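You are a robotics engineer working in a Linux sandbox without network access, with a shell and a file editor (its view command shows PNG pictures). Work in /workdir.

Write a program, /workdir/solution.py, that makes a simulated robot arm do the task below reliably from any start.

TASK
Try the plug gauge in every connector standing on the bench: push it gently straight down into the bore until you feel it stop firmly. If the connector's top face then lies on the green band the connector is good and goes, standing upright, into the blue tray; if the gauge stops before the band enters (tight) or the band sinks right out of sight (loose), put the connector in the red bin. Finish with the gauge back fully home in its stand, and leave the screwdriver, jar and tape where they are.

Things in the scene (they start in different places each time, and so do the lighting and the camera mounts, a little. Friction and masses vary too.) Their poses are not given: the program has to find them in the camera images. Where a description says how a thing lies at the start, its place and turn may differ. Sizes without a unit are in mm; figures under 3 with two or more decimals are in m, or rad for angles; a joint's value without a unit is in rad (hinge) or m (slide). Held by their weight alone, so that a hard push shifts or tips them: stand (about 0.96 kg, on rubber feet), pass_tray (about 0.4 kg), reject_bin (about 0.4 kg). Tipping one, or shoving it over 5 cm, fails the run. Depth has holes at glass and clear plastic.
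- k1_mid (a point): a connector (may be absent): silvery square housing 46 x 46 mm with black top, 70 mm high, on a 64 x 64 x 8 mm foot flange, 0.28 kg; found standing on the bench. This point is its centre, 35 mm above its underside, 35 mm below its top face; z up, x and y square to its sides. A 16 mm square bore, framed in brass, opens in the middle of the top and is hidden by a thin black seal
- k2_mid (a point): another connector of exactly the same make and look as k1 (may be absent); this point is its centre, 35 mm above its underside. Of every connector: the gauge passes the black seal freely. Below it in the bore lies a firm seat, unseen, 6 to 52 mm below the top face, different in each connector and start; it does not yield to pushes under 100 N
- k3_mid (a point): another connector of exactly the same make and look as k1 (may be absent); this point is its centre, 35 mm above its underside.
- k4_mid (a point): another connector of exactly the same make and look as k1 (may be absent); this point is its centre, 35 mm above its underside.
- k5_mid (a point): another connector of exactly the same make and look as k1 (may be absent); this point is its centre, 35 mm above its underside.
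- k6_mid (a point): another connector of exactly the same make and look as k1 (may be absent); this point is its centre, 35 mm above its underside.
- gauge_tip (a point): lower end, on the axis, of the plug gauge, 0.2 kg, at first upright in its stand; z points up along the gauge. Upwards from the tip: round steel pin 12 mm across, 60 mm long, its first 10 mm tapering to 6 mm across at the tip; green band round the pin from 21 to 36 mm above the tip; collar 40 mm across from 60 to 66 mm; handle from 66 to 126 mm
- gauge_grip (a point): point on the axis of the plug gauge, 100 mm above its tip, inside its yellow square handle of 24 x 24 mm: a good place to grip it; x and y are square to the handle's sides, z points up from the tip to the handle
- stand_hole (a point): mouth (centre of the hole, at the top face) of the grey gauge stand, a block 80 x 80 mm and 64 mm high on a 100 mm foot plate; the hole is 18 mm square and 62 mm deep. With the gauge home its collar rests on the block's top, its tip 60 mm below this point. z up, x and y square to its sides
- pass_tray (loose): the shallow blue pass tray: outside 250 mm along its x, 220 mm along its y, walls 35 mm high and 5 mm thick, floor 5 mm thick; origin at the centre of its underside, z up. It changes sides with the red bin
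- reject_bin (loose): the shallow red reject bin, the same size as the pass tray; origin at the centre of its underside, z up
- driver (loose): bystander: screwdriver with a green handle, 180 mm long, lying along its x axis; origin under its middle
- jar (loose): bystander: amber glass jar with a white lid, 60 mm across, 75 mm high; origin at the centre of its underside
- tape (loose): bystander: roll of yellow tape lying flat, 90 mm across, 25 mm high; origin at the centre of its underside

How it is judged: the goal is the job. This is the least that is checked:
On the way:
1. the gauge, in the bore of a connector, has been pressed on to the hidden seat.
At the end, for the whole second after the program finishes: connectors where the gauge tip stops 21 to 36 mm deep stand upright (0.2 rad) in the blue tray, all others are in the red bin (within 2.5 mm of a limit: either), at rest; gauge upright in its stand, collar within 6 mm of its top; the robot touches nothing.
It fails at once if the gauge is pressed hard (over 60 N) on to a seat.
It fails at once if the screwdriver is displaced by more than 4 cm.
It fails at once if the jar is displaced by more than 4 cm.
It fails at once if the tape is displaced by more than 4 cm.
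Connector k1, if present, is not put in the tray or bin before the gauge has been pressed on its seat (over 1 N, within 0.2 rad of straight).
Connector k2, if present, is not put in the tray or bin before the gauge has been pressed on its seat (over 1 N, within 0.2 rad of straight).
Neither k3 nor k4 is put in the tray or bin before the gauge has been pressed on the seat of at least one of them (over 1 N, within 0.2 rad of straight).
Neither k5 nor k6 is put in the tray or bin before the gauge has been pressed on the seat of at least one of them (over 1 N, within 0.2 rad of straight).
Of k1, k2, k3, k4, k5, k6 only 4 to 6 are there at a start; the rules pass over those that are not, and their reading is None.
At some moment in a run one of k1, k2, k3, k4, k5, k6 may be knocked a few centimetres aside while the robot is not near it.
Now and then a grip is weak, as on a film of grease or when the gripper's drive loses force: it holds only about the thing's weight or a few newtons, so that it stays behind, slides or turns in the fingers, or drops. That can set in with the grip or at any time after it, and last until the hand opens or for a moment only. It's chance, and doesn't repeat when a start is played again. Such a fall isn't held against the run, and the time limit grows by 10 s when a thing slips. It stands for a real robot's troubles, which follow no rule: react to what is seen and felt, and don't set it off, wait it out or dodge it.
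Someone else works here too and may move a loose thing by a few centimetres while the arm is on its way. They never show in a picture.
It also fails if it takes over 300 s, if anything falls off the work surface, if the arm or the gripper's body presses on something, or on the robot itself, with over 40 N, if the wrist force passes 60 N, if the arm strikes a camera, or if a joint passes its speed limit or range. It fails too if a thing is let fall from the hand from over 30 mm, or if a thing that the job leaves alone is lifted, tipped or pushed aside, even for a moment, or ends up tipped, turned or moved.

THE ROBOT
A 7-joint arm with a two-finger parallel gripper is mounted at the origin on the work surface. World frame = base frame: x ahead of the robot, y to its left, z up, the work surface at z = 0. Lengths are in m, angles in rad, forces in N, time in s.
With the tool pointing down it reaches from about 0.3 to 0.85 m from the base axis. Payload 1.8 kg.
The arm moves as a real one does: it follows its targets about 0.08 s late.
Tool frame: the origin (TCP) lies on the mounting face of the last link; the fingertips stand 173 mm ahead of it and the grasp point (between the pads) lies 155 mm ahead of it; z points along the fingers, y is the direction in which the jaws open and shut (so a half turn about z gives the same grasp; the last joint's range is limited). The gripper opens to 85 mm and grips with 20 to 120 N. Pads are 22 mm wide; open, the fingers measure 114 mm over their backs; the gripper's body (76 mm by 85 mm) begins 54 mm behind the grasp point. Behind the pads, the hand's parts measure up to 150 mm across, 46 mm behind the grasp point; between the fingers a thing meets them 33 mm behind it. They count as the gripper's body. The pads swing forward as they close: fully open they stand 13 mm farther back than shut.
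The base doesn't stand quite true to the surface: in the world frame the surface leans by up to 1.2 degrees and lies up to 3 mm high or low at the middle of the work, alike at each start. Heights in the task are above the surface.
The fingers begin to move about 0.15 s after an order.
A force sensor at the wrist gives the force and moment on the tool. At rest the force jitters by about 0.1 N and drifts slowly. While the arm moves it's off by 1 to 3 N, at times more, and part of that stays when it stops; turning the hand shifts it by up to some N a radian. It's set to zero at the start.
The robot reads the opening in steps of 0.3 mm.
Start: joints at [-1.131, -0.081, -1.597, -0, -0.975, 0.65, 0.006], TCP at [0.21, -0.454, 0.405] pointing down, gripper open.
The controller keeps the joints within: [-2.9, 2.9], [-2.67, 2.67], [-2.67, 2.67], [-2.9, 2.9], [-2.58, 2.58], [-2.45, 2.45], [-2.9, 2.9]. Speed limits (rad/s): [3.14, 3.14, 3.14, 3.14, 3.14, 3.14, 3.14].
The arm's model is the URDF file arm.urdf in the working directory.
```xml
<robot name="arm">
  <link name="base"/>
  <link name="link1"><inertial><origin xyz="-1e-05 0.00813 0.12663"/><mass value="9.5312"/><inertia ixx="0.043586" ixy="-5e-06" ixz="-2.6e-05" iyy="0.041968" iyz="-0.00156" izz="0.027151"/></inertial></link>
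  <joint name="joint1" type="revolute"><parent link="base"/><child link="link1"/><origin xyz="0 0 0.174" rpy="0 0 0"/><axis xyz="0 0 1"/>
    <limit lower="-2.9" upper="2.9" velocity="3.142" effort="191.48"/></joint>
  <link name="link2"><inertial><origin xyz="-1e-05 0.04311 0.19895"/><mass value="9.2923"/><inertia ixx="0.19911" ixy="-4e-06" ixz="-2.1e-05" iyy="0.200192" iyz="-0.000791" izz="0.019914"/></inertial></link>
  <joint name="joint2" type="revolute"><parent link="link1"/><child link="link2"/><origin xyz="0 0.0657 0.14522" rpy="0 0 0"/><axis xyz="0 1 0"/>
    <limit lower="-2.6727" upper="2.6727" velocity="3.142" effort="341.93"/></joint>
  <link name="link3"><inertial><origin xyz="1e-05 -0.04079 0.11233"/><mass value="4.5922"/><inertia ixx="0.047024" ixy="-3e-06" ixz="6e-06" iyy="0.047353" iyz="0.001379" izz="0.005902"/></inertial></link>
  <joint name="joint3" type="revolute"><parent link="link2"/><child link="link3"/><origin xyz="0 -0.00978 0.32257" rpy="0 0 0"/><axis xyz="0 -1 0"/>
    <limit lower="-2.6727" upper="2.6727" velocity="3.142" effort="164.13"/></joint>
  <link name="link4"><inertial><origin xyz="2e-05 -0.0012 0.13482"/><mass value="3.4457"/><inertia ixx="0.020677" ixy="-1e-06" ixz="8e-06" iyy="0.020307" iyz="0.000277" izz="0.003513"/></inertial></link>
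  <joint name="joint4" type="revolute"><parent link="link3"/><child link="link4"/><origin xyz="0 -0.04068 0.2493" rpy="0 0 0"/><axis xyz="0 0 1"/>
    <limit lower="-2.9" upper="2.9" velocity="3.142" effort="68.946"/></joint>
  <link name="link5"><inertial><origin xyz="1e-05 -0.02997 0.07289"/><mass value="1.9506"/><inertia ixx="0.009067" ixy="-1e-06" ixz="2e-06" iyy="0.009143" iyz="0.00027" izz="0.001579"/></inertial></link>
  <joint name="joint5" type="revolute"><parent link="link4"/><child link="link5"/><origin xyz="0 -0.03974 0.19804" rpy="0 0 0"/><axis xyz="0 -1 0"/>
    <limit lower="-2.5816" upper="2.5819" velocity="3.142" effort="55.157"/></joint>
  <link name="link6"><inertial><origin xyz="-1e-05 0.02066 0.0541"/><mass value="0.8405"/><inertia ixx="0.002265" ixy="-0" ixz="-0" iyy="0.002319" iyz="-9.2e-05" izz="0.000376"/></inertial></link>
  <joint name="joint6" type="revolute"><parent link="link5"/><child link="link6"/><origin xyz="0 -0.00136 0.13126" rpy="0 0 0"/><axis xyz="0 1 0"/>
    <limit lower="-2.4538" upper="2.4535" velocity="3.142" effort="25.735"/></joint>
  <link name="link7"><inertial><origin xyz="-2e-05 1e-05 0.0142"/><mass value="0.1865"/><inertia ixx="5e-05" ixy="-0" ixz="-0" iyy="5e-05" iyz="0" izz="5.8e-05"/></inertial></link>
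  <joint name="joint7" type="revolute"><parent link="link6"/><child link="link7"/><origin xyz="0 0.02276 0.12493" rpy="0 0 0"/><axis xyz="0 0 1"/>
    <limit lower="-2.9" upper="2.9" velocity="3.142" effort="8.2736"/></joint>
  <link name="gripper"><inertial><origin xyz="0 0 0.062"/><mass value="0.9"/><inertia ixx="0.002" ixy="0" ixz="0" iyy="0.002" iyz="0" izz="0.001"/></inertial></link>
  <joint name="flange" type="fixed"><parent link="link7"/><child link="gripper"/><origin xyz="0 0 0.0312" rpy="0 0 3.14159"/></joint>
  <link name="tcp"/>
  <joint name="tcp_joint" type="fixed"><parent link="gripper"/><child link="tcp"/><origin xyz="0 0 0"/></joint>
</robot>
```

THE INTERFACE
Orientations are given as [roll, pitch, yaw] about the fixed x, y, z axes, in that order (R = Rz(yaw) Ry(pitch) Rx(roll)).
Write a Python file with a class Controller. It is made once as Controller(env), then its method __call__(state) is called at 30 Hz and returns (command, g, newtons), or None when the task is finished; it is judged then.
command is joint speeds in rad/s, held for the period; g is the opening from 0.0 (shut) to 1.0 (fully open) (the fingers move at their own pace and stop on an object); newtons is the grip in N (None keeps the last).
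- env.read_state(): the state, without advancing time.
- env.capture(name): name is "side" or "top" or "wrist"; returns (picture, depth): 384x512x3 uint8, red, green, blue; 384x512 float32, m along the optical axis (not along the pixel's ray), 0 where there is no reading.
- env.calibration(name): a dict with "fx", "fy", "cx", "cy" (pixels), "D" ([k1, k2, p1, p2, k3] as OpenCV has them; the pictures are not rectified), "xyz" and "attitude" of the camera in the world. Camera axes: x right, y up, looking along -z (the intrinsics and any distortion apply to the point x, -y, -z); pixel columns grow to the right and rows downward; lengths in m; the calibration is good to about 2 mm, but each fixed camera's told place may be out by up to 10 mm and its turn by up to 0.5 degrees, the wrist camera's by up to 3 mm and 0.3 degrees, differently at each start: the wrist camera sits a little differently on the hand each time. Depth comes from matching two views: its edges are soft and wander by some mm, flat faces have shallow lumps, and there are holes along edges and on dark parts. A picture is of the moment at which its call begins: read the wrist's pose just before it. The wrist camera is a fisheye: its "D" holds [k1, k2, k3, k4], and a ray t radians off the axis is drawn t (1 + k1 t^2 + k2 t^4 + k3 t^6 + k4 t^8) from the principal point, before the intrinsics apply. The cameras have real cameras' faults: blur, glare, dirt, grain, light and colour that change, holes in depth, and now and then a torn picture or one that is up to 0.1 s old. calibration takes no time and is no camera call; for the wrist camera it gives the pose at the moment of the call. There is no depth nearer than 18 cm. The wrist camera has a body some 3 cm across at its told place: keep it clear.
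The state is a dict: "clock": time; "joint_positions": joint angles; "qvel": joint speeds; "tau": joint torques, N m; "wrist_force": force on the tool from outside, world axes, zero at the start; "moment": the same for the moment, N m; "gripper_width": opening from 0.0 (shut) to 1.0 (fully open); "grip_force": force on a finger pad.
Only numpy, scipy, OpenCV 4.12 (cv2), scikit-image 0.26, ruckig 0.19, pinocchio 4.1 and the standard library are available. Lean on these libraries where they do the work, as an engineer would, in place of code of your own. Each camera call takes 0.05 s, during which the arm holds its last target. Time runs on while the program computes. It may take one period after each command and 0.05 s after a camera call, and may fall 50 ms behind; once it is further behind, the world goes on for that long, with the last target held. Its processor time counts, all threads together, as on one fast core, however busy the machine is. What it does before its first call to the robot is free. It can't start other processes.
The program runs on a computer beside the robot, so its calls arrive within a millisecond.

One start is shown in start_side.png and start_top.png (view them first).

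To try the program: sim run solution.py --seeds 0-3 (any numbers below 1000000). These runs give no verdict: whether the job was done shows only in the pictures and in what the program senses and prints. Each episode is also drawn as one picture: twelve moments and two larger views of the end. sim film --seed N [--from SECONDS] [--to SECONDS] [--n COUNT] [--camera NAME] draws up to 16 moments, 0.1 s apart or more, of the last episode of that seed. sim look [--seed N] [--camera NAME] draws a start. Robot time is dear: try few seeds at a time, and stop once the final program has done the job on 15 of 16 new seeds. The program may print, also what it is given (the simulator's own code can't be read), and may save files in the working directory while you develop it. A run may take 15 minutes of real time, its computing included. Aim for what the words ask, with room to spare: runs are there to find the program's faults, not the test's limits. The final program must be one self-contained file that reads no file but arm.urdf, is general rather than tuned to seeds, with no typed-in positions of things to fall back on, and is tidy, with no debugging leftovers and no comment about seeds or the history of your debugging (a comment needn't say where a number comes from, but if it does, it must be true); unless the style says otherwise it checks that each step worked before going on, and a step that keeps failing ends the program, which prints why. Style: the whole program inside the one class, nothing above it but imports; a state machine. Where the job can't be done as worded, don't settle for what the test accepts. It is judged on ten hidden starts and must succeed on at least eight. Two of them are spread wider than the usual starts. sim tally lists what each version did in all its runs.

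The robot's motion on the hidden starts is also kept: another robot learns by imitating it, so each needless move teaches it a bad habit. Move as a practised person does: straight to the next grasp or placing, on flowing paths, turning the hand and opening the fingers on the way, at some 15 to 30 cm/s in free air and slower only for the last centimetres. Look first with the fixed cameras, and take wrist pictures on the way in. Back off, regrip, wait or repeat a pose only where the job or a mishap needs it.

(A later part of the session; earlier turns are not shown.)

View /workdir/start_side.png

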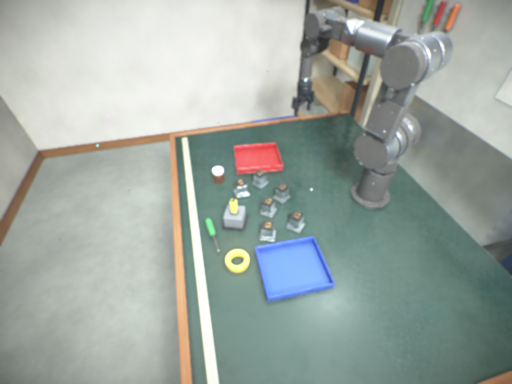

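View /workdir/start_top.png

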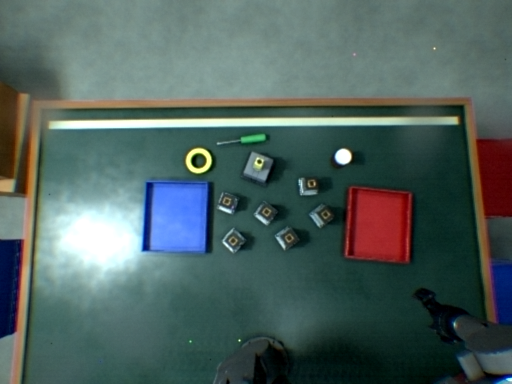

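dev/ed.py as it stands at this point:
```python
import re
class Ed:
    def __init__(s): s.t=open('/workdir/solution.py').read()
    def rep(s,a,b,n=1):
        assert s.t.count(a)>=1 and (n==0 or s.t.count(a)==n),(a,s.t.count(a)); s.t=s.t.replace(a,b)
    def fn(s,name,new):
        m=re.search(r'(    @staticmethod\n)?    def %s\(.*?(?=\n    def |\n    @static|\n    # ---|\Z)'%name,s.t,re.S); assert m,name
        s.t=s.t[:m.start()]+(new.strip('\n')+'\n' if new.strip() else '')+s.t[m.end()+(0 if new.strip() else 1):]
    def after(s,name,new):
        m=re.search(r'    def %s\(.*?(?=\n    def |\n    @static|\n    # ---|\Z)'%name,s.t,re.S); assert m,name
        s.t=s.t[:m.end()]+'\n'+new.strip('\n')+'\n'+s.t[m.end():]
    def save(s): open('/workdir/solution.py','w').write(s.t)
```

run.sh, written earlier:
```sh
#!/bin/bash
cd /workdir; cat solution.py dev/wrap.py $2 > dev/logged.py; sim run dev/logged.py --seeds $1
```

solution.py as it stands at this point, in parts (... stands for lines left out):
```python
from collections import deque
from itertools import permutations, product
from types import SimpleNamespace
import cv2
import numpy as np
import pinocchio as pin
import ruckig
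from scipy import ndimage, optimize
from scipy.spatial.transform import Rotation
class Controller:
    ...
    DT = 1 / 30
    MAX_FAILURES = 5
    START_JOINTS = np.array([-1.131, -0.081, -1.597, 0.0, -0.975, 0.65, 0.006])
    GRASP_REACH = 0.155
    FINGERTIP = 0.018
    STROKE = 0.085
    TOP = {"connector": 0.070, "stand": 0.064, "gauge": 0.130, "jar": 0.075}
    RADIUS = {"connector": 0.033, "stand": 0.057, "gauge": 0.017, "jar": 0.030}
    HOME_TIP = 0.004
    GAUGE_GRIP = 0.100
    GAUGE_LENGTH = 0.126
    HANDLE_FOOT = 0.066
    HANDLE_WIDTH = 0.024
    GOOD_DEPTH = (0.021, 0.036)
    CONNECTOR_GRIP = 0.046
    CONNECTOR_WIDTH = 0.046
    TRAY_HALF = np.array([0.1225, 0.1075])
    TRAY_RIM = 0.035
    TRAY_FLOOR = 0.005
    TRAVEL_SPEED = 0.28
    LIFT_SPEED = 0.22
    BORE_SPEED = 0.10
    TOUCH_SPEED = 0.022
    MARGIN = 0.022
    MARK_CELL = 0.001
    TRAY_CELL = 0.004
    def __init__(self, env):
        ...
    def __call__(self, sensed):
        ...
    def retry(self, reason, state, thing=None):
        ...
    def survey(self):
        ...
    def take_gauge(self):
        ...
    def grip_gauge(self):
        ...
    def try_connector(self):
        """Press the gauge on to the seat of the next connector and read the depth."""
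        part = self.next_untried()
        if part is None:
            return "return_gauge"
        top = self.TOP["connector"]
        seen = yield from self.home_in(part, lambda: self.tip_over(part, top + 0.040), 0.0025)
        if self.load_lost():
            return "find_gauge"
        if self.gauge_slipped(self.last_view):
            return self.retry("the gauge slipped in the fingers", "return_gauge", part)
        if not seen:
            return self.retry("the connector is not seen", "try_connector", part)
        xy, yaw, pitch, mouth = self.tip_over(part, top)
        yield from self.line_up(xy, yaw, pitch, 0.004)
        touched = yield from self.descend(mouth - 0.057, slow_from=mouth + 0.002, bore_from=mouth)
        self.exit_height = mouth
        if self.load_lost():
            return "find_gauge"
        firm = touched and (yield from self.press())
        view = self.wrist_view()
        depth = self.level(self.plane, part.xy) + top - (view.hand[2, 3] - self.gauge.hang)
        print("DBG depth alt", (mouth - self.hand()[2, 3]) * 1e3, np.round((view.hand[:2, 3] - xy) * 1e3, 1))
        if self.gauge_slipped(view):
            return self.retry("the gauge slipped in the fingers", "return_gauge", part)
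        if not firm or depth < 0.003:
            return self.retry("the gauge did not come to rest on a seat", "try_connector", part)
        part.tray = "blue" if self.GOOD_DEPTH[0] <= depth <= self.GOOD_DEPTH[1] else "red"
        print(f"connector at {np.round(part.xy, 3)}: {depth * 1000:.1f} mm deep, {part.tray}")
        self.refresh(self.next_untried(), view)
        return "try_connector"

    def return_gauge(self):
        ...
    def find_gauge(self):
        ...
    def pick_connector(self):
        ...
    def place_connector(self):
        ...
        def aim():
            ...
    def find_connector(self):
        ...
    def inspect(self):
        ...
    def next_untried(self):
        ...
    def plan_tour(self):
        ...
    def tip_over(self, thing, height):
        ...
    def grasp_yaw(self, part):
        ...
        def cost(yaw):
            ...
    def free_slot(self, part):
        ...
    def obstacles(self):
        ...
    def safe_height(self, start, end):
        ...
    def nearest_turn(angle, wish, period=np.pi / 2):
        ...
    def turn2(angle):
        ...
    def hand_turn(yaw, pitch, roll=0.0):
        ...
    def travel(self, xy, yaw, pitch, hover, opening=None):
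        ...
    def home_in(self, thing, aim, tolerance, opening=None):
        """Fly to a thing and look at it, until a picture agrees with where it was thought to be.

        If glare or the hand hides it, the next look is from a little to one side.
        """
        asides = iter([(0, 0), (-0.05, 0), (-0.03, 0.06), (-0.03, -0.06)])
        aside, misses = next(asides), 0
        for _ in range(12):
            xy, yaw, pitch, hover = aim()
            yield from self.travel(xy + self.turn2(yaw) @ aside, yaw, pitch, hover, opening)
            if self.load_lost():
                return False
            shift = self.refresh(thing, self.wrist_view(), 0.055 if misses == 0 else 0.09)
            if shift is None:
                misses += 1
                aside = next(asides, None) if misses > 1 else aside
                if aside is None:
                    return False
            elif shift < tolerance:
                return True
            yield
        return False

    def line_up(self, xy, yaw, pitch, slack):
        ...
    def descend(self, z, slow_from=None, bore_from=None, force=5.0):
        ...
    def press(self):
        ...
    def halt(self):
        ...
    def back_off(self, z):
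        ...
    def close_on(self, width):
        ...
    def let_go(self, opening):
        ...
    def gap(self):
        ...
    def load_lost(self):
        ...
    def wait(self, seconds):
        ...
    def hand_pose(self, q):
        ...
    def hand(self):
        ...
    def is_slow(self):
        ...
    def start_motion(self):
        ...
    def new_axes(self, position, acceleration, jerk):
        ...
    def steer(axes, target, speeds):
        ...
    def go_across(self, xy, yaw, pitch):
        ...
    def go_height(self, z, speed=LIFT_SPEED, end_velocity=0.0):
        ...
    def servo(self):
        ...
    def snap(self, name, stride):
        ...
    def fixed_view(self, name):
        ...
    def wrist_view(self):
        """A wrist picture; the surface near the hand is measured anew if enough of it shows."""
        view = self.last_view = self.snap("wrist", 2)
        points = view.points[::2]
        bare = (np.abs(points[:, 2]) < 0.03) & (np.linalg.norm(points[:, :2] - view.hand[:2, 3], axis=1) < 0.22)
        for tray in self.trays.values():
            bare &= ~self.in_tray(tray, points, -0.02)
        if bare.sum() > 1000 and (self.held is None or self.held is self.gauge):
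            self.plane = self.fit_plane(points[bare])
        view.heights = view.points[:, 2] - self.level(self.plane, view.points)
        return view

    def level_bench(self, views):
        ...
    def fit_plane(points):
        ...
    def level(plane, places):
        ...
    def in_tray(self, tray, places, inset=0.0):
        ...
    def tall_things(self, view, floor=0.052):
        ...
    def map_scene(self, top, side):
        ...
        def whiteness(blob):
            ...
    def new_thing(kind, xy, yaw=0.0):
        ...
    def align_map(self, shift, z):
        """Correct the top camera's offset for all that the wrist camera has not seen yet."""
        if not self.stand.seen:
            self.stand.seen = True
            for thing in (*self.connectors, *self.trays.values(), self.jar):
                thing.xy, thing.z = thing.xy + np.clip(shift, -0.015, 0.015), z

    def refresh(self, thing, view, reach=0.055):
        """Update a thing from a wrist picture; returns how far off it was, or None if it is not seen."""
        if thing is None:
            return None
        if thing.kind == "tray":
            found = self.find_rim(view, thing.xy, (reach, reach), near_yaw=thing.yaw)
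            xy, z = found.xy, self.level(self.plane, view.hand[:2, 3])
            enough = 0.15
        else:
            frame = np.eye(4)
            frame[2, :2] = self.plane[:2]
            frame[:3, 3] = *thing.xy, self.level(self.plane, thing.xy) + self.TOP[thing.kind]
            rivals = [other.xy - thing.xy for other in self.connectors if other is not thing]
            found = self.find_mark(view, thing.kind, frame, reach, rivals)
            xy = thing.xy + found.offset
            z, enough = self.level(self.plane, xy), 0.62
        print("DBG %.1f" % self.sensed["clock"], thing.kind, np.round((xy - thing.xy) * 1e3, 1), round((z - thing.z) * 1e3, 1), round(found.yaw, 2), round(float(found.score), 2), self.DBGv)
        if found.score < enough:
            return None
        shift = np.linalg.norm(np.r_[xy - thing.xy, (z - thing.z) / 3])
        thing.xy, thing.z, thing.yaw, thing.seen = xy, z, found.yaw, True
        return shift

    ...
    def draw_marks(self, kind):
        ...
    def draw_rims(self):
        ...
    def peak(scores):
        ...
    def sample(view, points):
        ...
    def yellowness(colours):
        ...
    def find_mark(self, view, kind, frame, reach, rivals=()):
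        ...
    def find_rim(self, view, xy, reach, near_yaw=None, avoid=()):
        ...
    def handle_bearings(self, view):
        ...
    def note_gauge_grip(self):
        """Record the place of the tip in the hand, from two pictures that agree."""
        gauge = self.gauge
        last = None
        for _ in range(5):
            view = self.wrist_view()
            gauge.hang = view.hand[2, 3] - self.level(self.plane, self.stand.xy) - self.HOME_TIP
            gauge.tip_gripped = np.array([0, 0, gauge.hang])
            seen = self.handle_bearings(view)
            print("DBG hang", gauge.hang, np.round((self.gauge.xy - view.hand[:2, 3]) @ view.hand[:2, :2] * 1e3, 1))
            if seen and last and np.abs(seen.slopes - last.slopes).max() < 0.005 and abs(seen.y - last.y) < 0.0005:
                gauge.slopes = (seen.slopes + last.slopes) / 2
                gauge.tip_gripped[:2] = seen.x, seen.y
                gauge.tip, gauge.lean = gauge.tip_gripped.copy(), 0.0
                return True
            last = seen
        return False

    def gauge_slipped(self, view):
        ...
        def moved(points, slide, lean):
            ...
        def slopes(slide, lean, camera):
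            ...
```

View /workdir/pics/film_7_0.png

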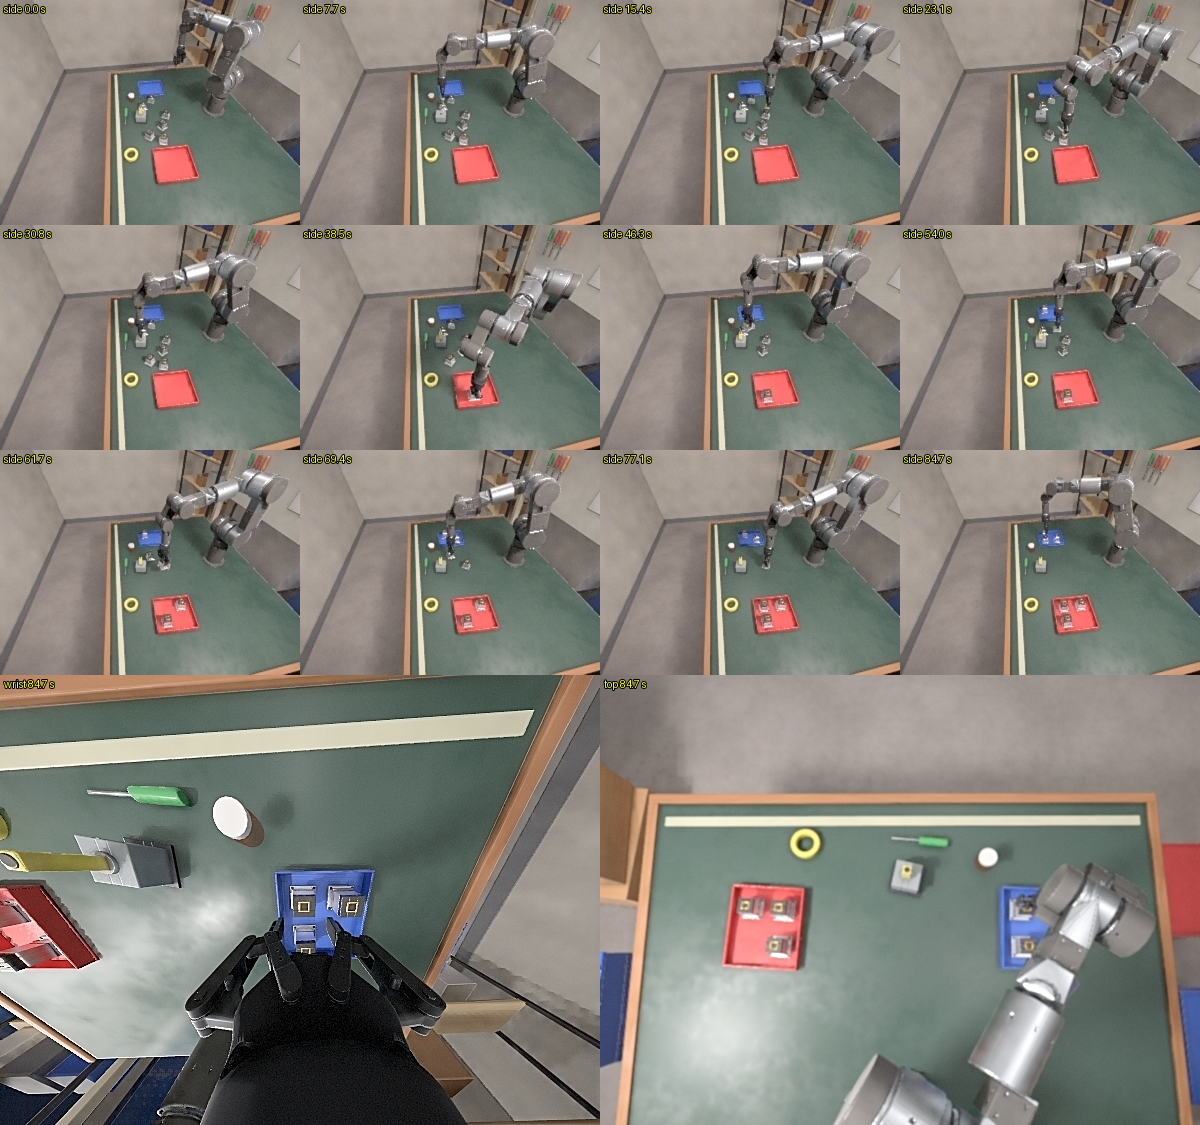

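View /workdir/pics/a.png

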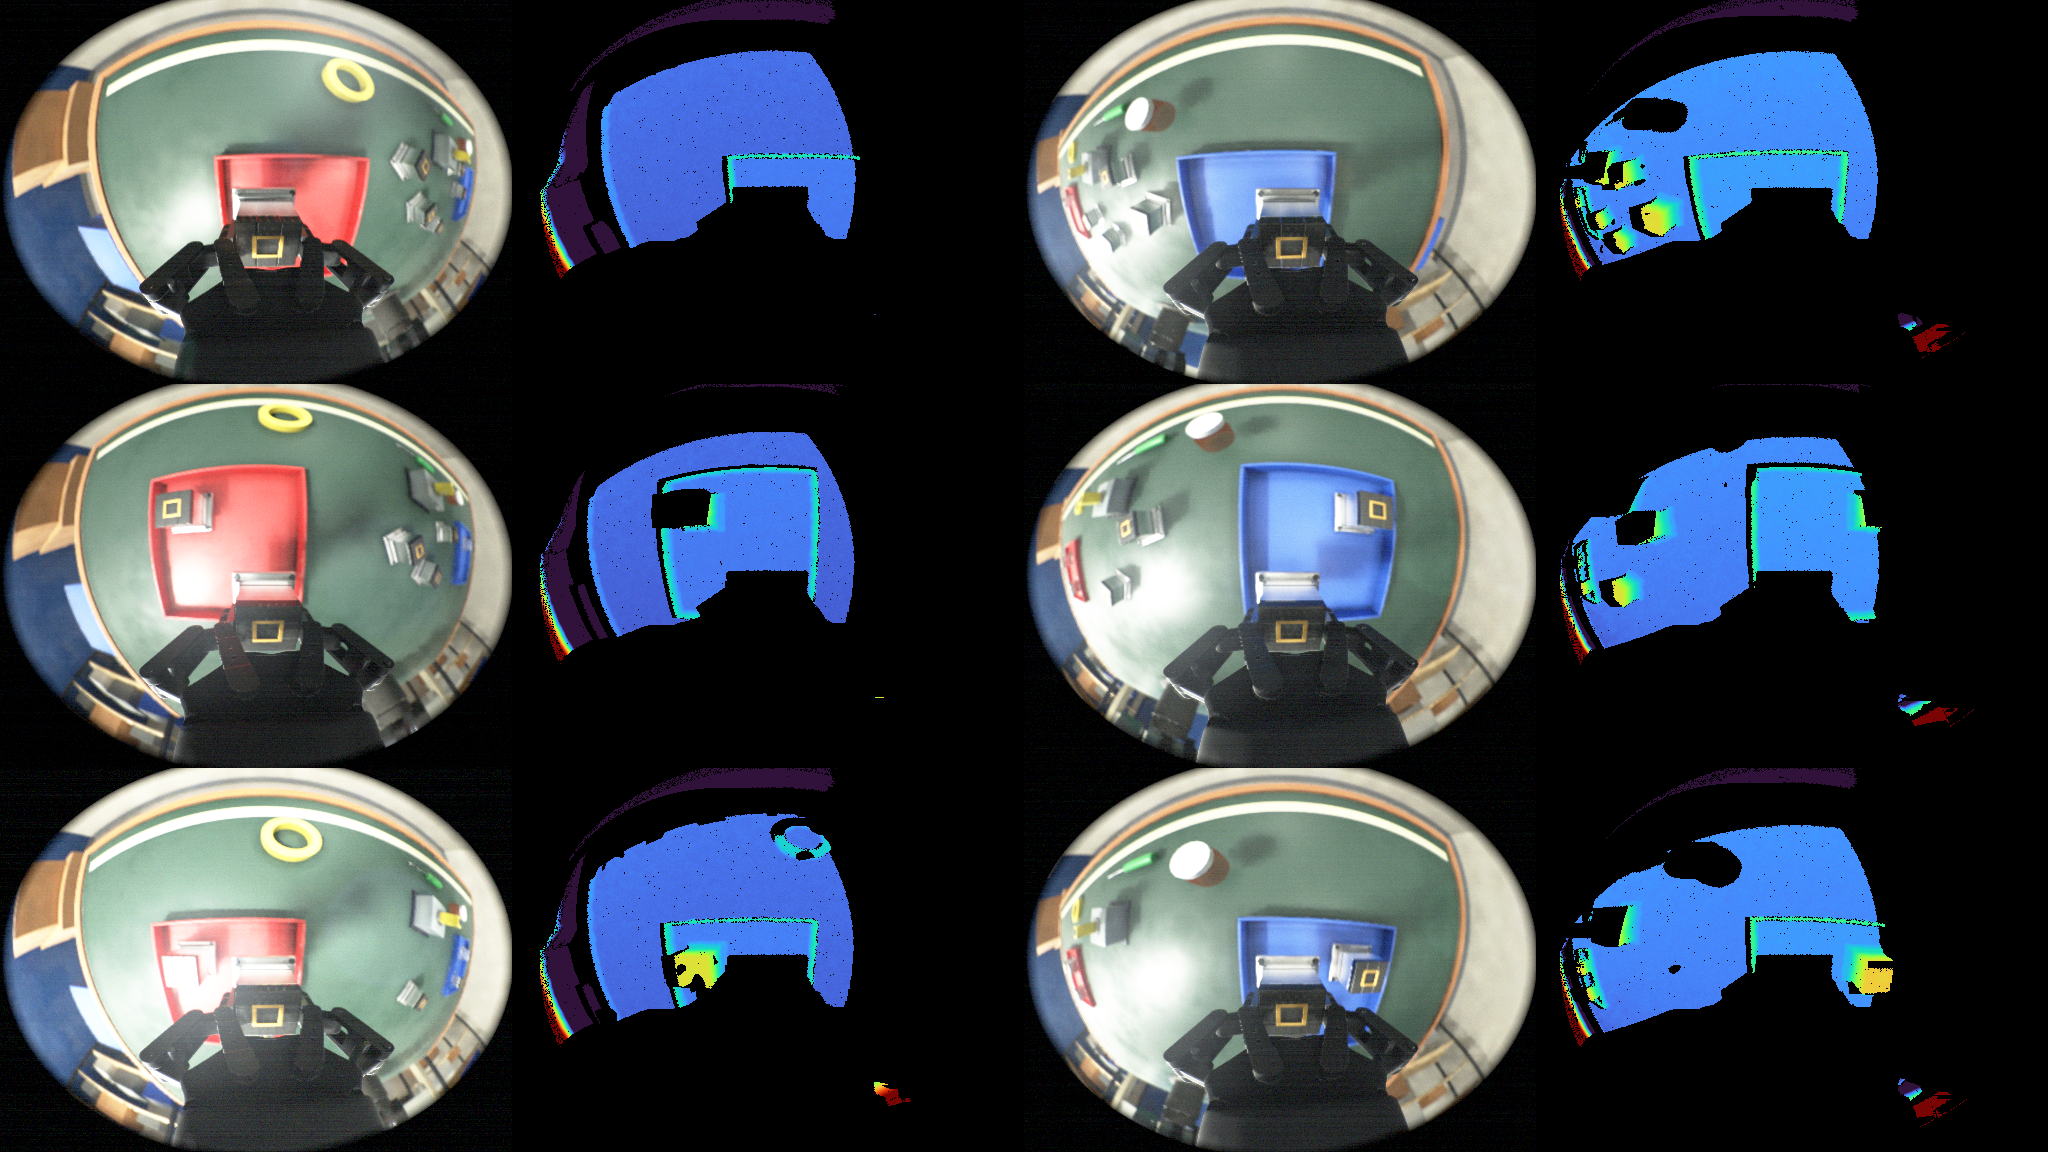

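```bash
cd /workdir; cat > dev/e2.py <<'E'
from ed import *
e=Ed()
e.rep('''            bare &= ~self.in_tray(tray, points, -0.02)
        if bare.sum() > 1000 and (self.held is None or self.held is self.gauge):
''','''            floor = self.in_tray(tray, points, 0.02)
            points[floor, 2] -= self.TRAY_FLOOR
            bare &= floor | ~self.in_tray(tray, points, -0.02)
        if bare.sum() > 600:
''')
e.rep('points = view.points[::2]\n','points = view.points[::2].copy()\n')
e.rep('enough = 0.15','enough = 0.07')
e.rep('''            shift = self.refresh(thing, self.wrist_view(), 0.055 if misses == 0 else 0.09)
''','''            view = self.wrist_view()
            shift = self.refresh(thing, view)
            if shift is None:
                shift = self.refresh(thing, view, 0.1)
''')
e.rep('def refresh(self, thing, view, reach=0.055)','def refresh(self, thing, view, reach=0.03)')
e.rep('thing.xy, (reach, reach), near_yaw','thing.xy, (0.06 + reach, 0.06 + reach), near_yaw')
e.save()
E
python dev/e2.py; rm dev/verbose; cat > dev/brief.sh <<'E'
grep -vE "DBG (hand|hang|slip|press|depth|[0-9]+\.[0-9] )" 
E
time dev/run.sh 1-6 > out1.txt; sh dev/brief.sh < out1.txt | cut -c1-250
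```

```text
seed 1: ran (33.42 s, 0.17 s of it while the program computed)
  peaks (forces smoothed over 0.04 s; joint_speed as a share of its limit): {'wrist_N': 11.59, 'joint_speed': 0.5}
  printed:
    DBG [([0.432, 0.205], 1650, 74, np.float64(132.0)), ([0.469, 0.038], 1725, 73, np.float64(105.0)), ([0.511, -0.056], 2100, 75, np.float64(101.5)), ([0.539, 0.178], 1775, 75, np.float64(93.0)), ([0.703, 0.075], 5775, 125, np.float64(179.0)), ([0.7
    DBG [331, 315, 344, 309, 651]
    DBG tray namespace(xy=array([ 0.45303101, -0.37560998]), yaw=np.float64(0.07675238323912446), score=np.float32(0.57475644))
    DBG tray namespace(xy=array([0.44490379, 0.44127161]), yaw=np.float64(0.059931726196575434), score=np.float32(0.5361291))
    connector at [ 0.52  -0.067]: 48.8 mm deep, red
    connector at [0.48  0.026]: 30.3 mm deep, blue
    connector at [0.44  0.196]: 35.3 mm deep, blue
    connector at [0.545 0.174]: 42.2 mm deep, red
    DBG home 0.387456807223574
    connector lost
    log /workdir/data/r_20519300.pkl
seed 2: ran (18.53 s, 0.17 s of it while the program computed)
  peaks (forces smoothed over 0.04 s; joint_speed as a share of its limit): {'wrist_N': 3.45, 'joint_speed': 0.19}
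  printed:
    DBG [([0.433, 0.216], 2175, 72, np.float64(64.0)), ([0.457, 0.066], 1900, 72, np.float64(65.0)), ([0.505, -0.118], 1950, 73, np.float64(43.0)), ([0.569, 0.032], 2350, 74, np.float64(46.0)), ([0.609, -0.153], 1750, 76, np.float64(49.0)), ([0.658, 
    DBG [366, 334, 302, 338, 289, 335, 676]
    DBG tray namespace(xy=array([ 0.439882  , -0.31465302]), yaw=np.float64(3.1069113912236275), score=np.float32(0.60576487))
    DBG tray namespace(xy=array([0.48970634, 0.46080322]), yaw=np.float64(3.1055160326518183), score=np.float32(0.5543791))
    5.9 s, grip_gauge: the grip on the gauge missed
    8.7 s, grip_gauge: the grip on the gauge missed
    11.6 s, grip_gauge: the grip on the gauge missed
    14.4 s, grip_gauge: the grip on the gauge missed
    Giving up in grip_gauge: the grip on the gauge missed, 5 times.
    log /workdir/data/r_20511774.pkl
seed 3: ran (18.22 s, 0.16 s of it while the program computed)
  peaks (forces smoothed over 0.04 s; joint_speed as a share of its limit): {'wrist_N': 3.7, 'joint_speed': 0.19}; upsets: ['k1 was moved 25 mm at 0.9 s']
  printed:
    DBG [([0.409, 0.216], 2125, 71, np.float64(88.0)), ([0.437, -0.237], 2000, 72, np.float64(62.0)), ([0.442, 0.08], 1825, 70, np.float64(86.0)), ([0.512, -0.01], 1975, 71, np.float64(74.5)), ([0.636, -0.047], 5775, 125, np.float64(166.0)), ([0.638,
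    DBG [320, 273, 285, 286, 307, 627]
    DBG tray namespace(xy=array([ 0.56574638, -0.42415923]), yaw=np.float64(0.03788934418612675), score=np.float32(0.5584729))
    DBG tray namespace(xy=array([0.54606917, 0.42435342]), yaw=np.float64(0.06481887282718247), score=np.float32(0.5325903))
    5.6 s, grip_gauge: the grip on the gauge missed
    8.4 s, grip_gauge: the grip on the gauge missed
    11.3 s, grip_gauge: the grip on the gauge missed
    14.1 s, grip_gauge: the grip on the gauge missed
    Giving up in grip_gauge: the grip on the gauge missed, 5 times.
    log /workdir/data/r_20512093.pkl
seed 4: ran (34.02 s, 0.17 s of it while the program computed)
  peaks (forces smoothed over 0.04 s; joint_speed as a share of its limit): {'wrist_N': 6.32, 'joint_speed': 0.19}
  printed:
    DBG [([0.404, 0.092], 1725, 70, np.float64(58.0)), ([0.454, -0.21], 1975, 73, np.float64(78.0)), ([0.482, -0.108], 2125, 73, np.float64(76.0)), ([0.512, 0.151], 1800, 71, np.float64(37.0)), ([0.548, -0.016], 1775, 73, np.float64(65.0)), ([0.646, 
    DBG [245, 321, 314, 233, 272, 278, 634]
    DBG tray namespace(xy=array([ 0.51388636, -0.43208912]), yaw=np.float64(3.113785662783678), score=np.float32(0.5668151))
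    DBG tray namespace(xy=array([0.46032387, 0.37678911]), yaw=np.float64(-0.012395402413502595), score=np.float32(0.5541036))
    6.9 s, try_connector: the gauge slipped in the fingers
    DBG home -0.10441952733250548
    13.3 s, try_connector: the gauge slipped in the fingers
    DBG home -0.11569789950280351
    19.7 s, try_connector: the gauge slipped in the fingers
    DBG home -0.15087932104446145
    26.1 s, try_connector: the gauge slipped in the fingers
    DBG home -0.14895715029750178
    Giving up in try_connector: the gauge slipped in the fingers, 5 times.
    log /workdir/data/r_20520777.pkl
seed 5: stopped at 70.00 s: the program stopped with an error, or used up its computing time (70.0 s, 0.13 s of it while the program computed)
  peaks (forces smoothed over 0.04 s; joint_speed as a share of its limit): {'wrist_N': 8.41, 'joint_speed': 0.24}; upsets: ['k6 knocked at 61.9 s']
  printed:
    Traceback (most recent call last):
      File "/workdir/dev/logged.py", line 898, in __call__
        if r is None: s._dump()
                      ~~~~~~~^^
      File "/workdir/dev/logged.py", line 890, in _dump
        _pk.dump((s._log,s._e.caps,s.bench),open(fn,'wb')); print('log',fn)
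        ~~~~~~~~^^^^^^^^^^^^^^^^^^^^^^^^^^^^^^^^^^^^^^^^^^
    OSError: [Errno 27] File too large
    DBG [([0.414, -0.106], 1650, 72, np.float64(92.0)), ([0.423, -0.001], 1600, 71, np.float64(117.0)), ([0.435, 0.143], 1775, 73, np.float64(135.0)), ([0.536, -0.033], 1575, 70, np.float64(112.5)), ([0.57, 0.109], 2050, 74, np.float64(111.5)), ([0.6
    DBG [433, 479, 518, 450, 498, 474, 672]
    DBG tray namespace(xy=array([0.49840793, 0.39070118]), yaw=np.float64(3.1026792885944228), score=np.float32(0.56552804))
    DBG tray namespace(xy=array([ 0.52004044, -0.35735178]), yaw=np.float64(0.057192115998528435), score=np.float32(0.5606836))
    connector at [ 0.644 -0.125]: 29.9 mm deep, blue
    connector at [ 0.538 -0.035]: 16.2 mm deep, red
    15.8 s, try_connector: the gauge slipped in the fingers
    DBG home -0.5017255725642822
    connector at [0.573 0.111]: 43.9 mm deep, red
    27.4 s, try_connector: the gauge slipped in the fingers
    DBG home -0.5607776739756376
    connector at [0.437 0.141]: 27.0 mm deep, blue
    connector at [ 0.424 -0.002]: 7.0 mm deep, red
    42.7 s, try_connector: the gauge slipped in the fingers
    DBG home -0.5266920913367112
    52.4 s, try_connector: the gauge slipped in the fingers
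    DBG home -1.5581142745105248
    62.4 s, try_connector: the gauge slipped in the fingers
    DBG home -0.5048120704323478
    Giving up in try_connector: the gauge slipped in the fingers, 5 times.
seed 6: ran (18.58 s, 0.15 s of it while the program computed)
  peaks (forces smoothed over 0.04 s; joint_speed as a share of its limit): {'wrist_N': 4.08, 'joint_speed': 0.2}
  printed:
    DBG [([0.441, -0.085], 1900, 73, np.float64(83.0)), ([0.528, 0.05], 2150, 71, np.float64(65.0)), ([0.537, -0.148], 2075, 72, np.float64(80.0)), ([0.537, 0.227], 1725, 70, np.float64(85.0)), ([0.663, 0.067], 6000, 126, np.float64(155.0)), ([0.741,
    DBG [370, 368, 366, 369, 702]
    DBG tray namespace(xy=array([0.56417891, 0.42015995]), yaw=np.float64(3.0861830363667315), score=np.float32(0.57239485))
    DBG tray namespace(xy=array([ 0.46544581, -0.44178422]), yaw=np.float64(-0.0008769588237121806), score=np.float32(0.5396219))
    6.0 s, grip_gauge: the grip on the gauge missed
    8.8 s, grip_gauge: the grip on the gauge missed
    11.6 s, grip_gauge: the grip on the gauge missed
    14.4 s, grip_gauge: the grip on the gauge missed
    Giving up in grip_gauge: the grip on the gauge missed, 5 times.
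    log /workdir/data/r_20531943.pkl
seed 1 drawn, picture: /workdir/pics/film_13_1.png
seed 2 drawn, picture: /workdir/pics/film_13_2.png
seed 3 drawn, picture: /workdir/pics/film_13_3.png
seed 4 drawn, picture: /workdir/pics/film_13_4.png
seed 5 drawn, picture: /workdir/pics/film_13_5.png
seed 6 drawn, picture: /workdir/pics/film_13_6.png
6 run

real	1m12.599s
user	0m0.024s
sys	0m0.002s
```

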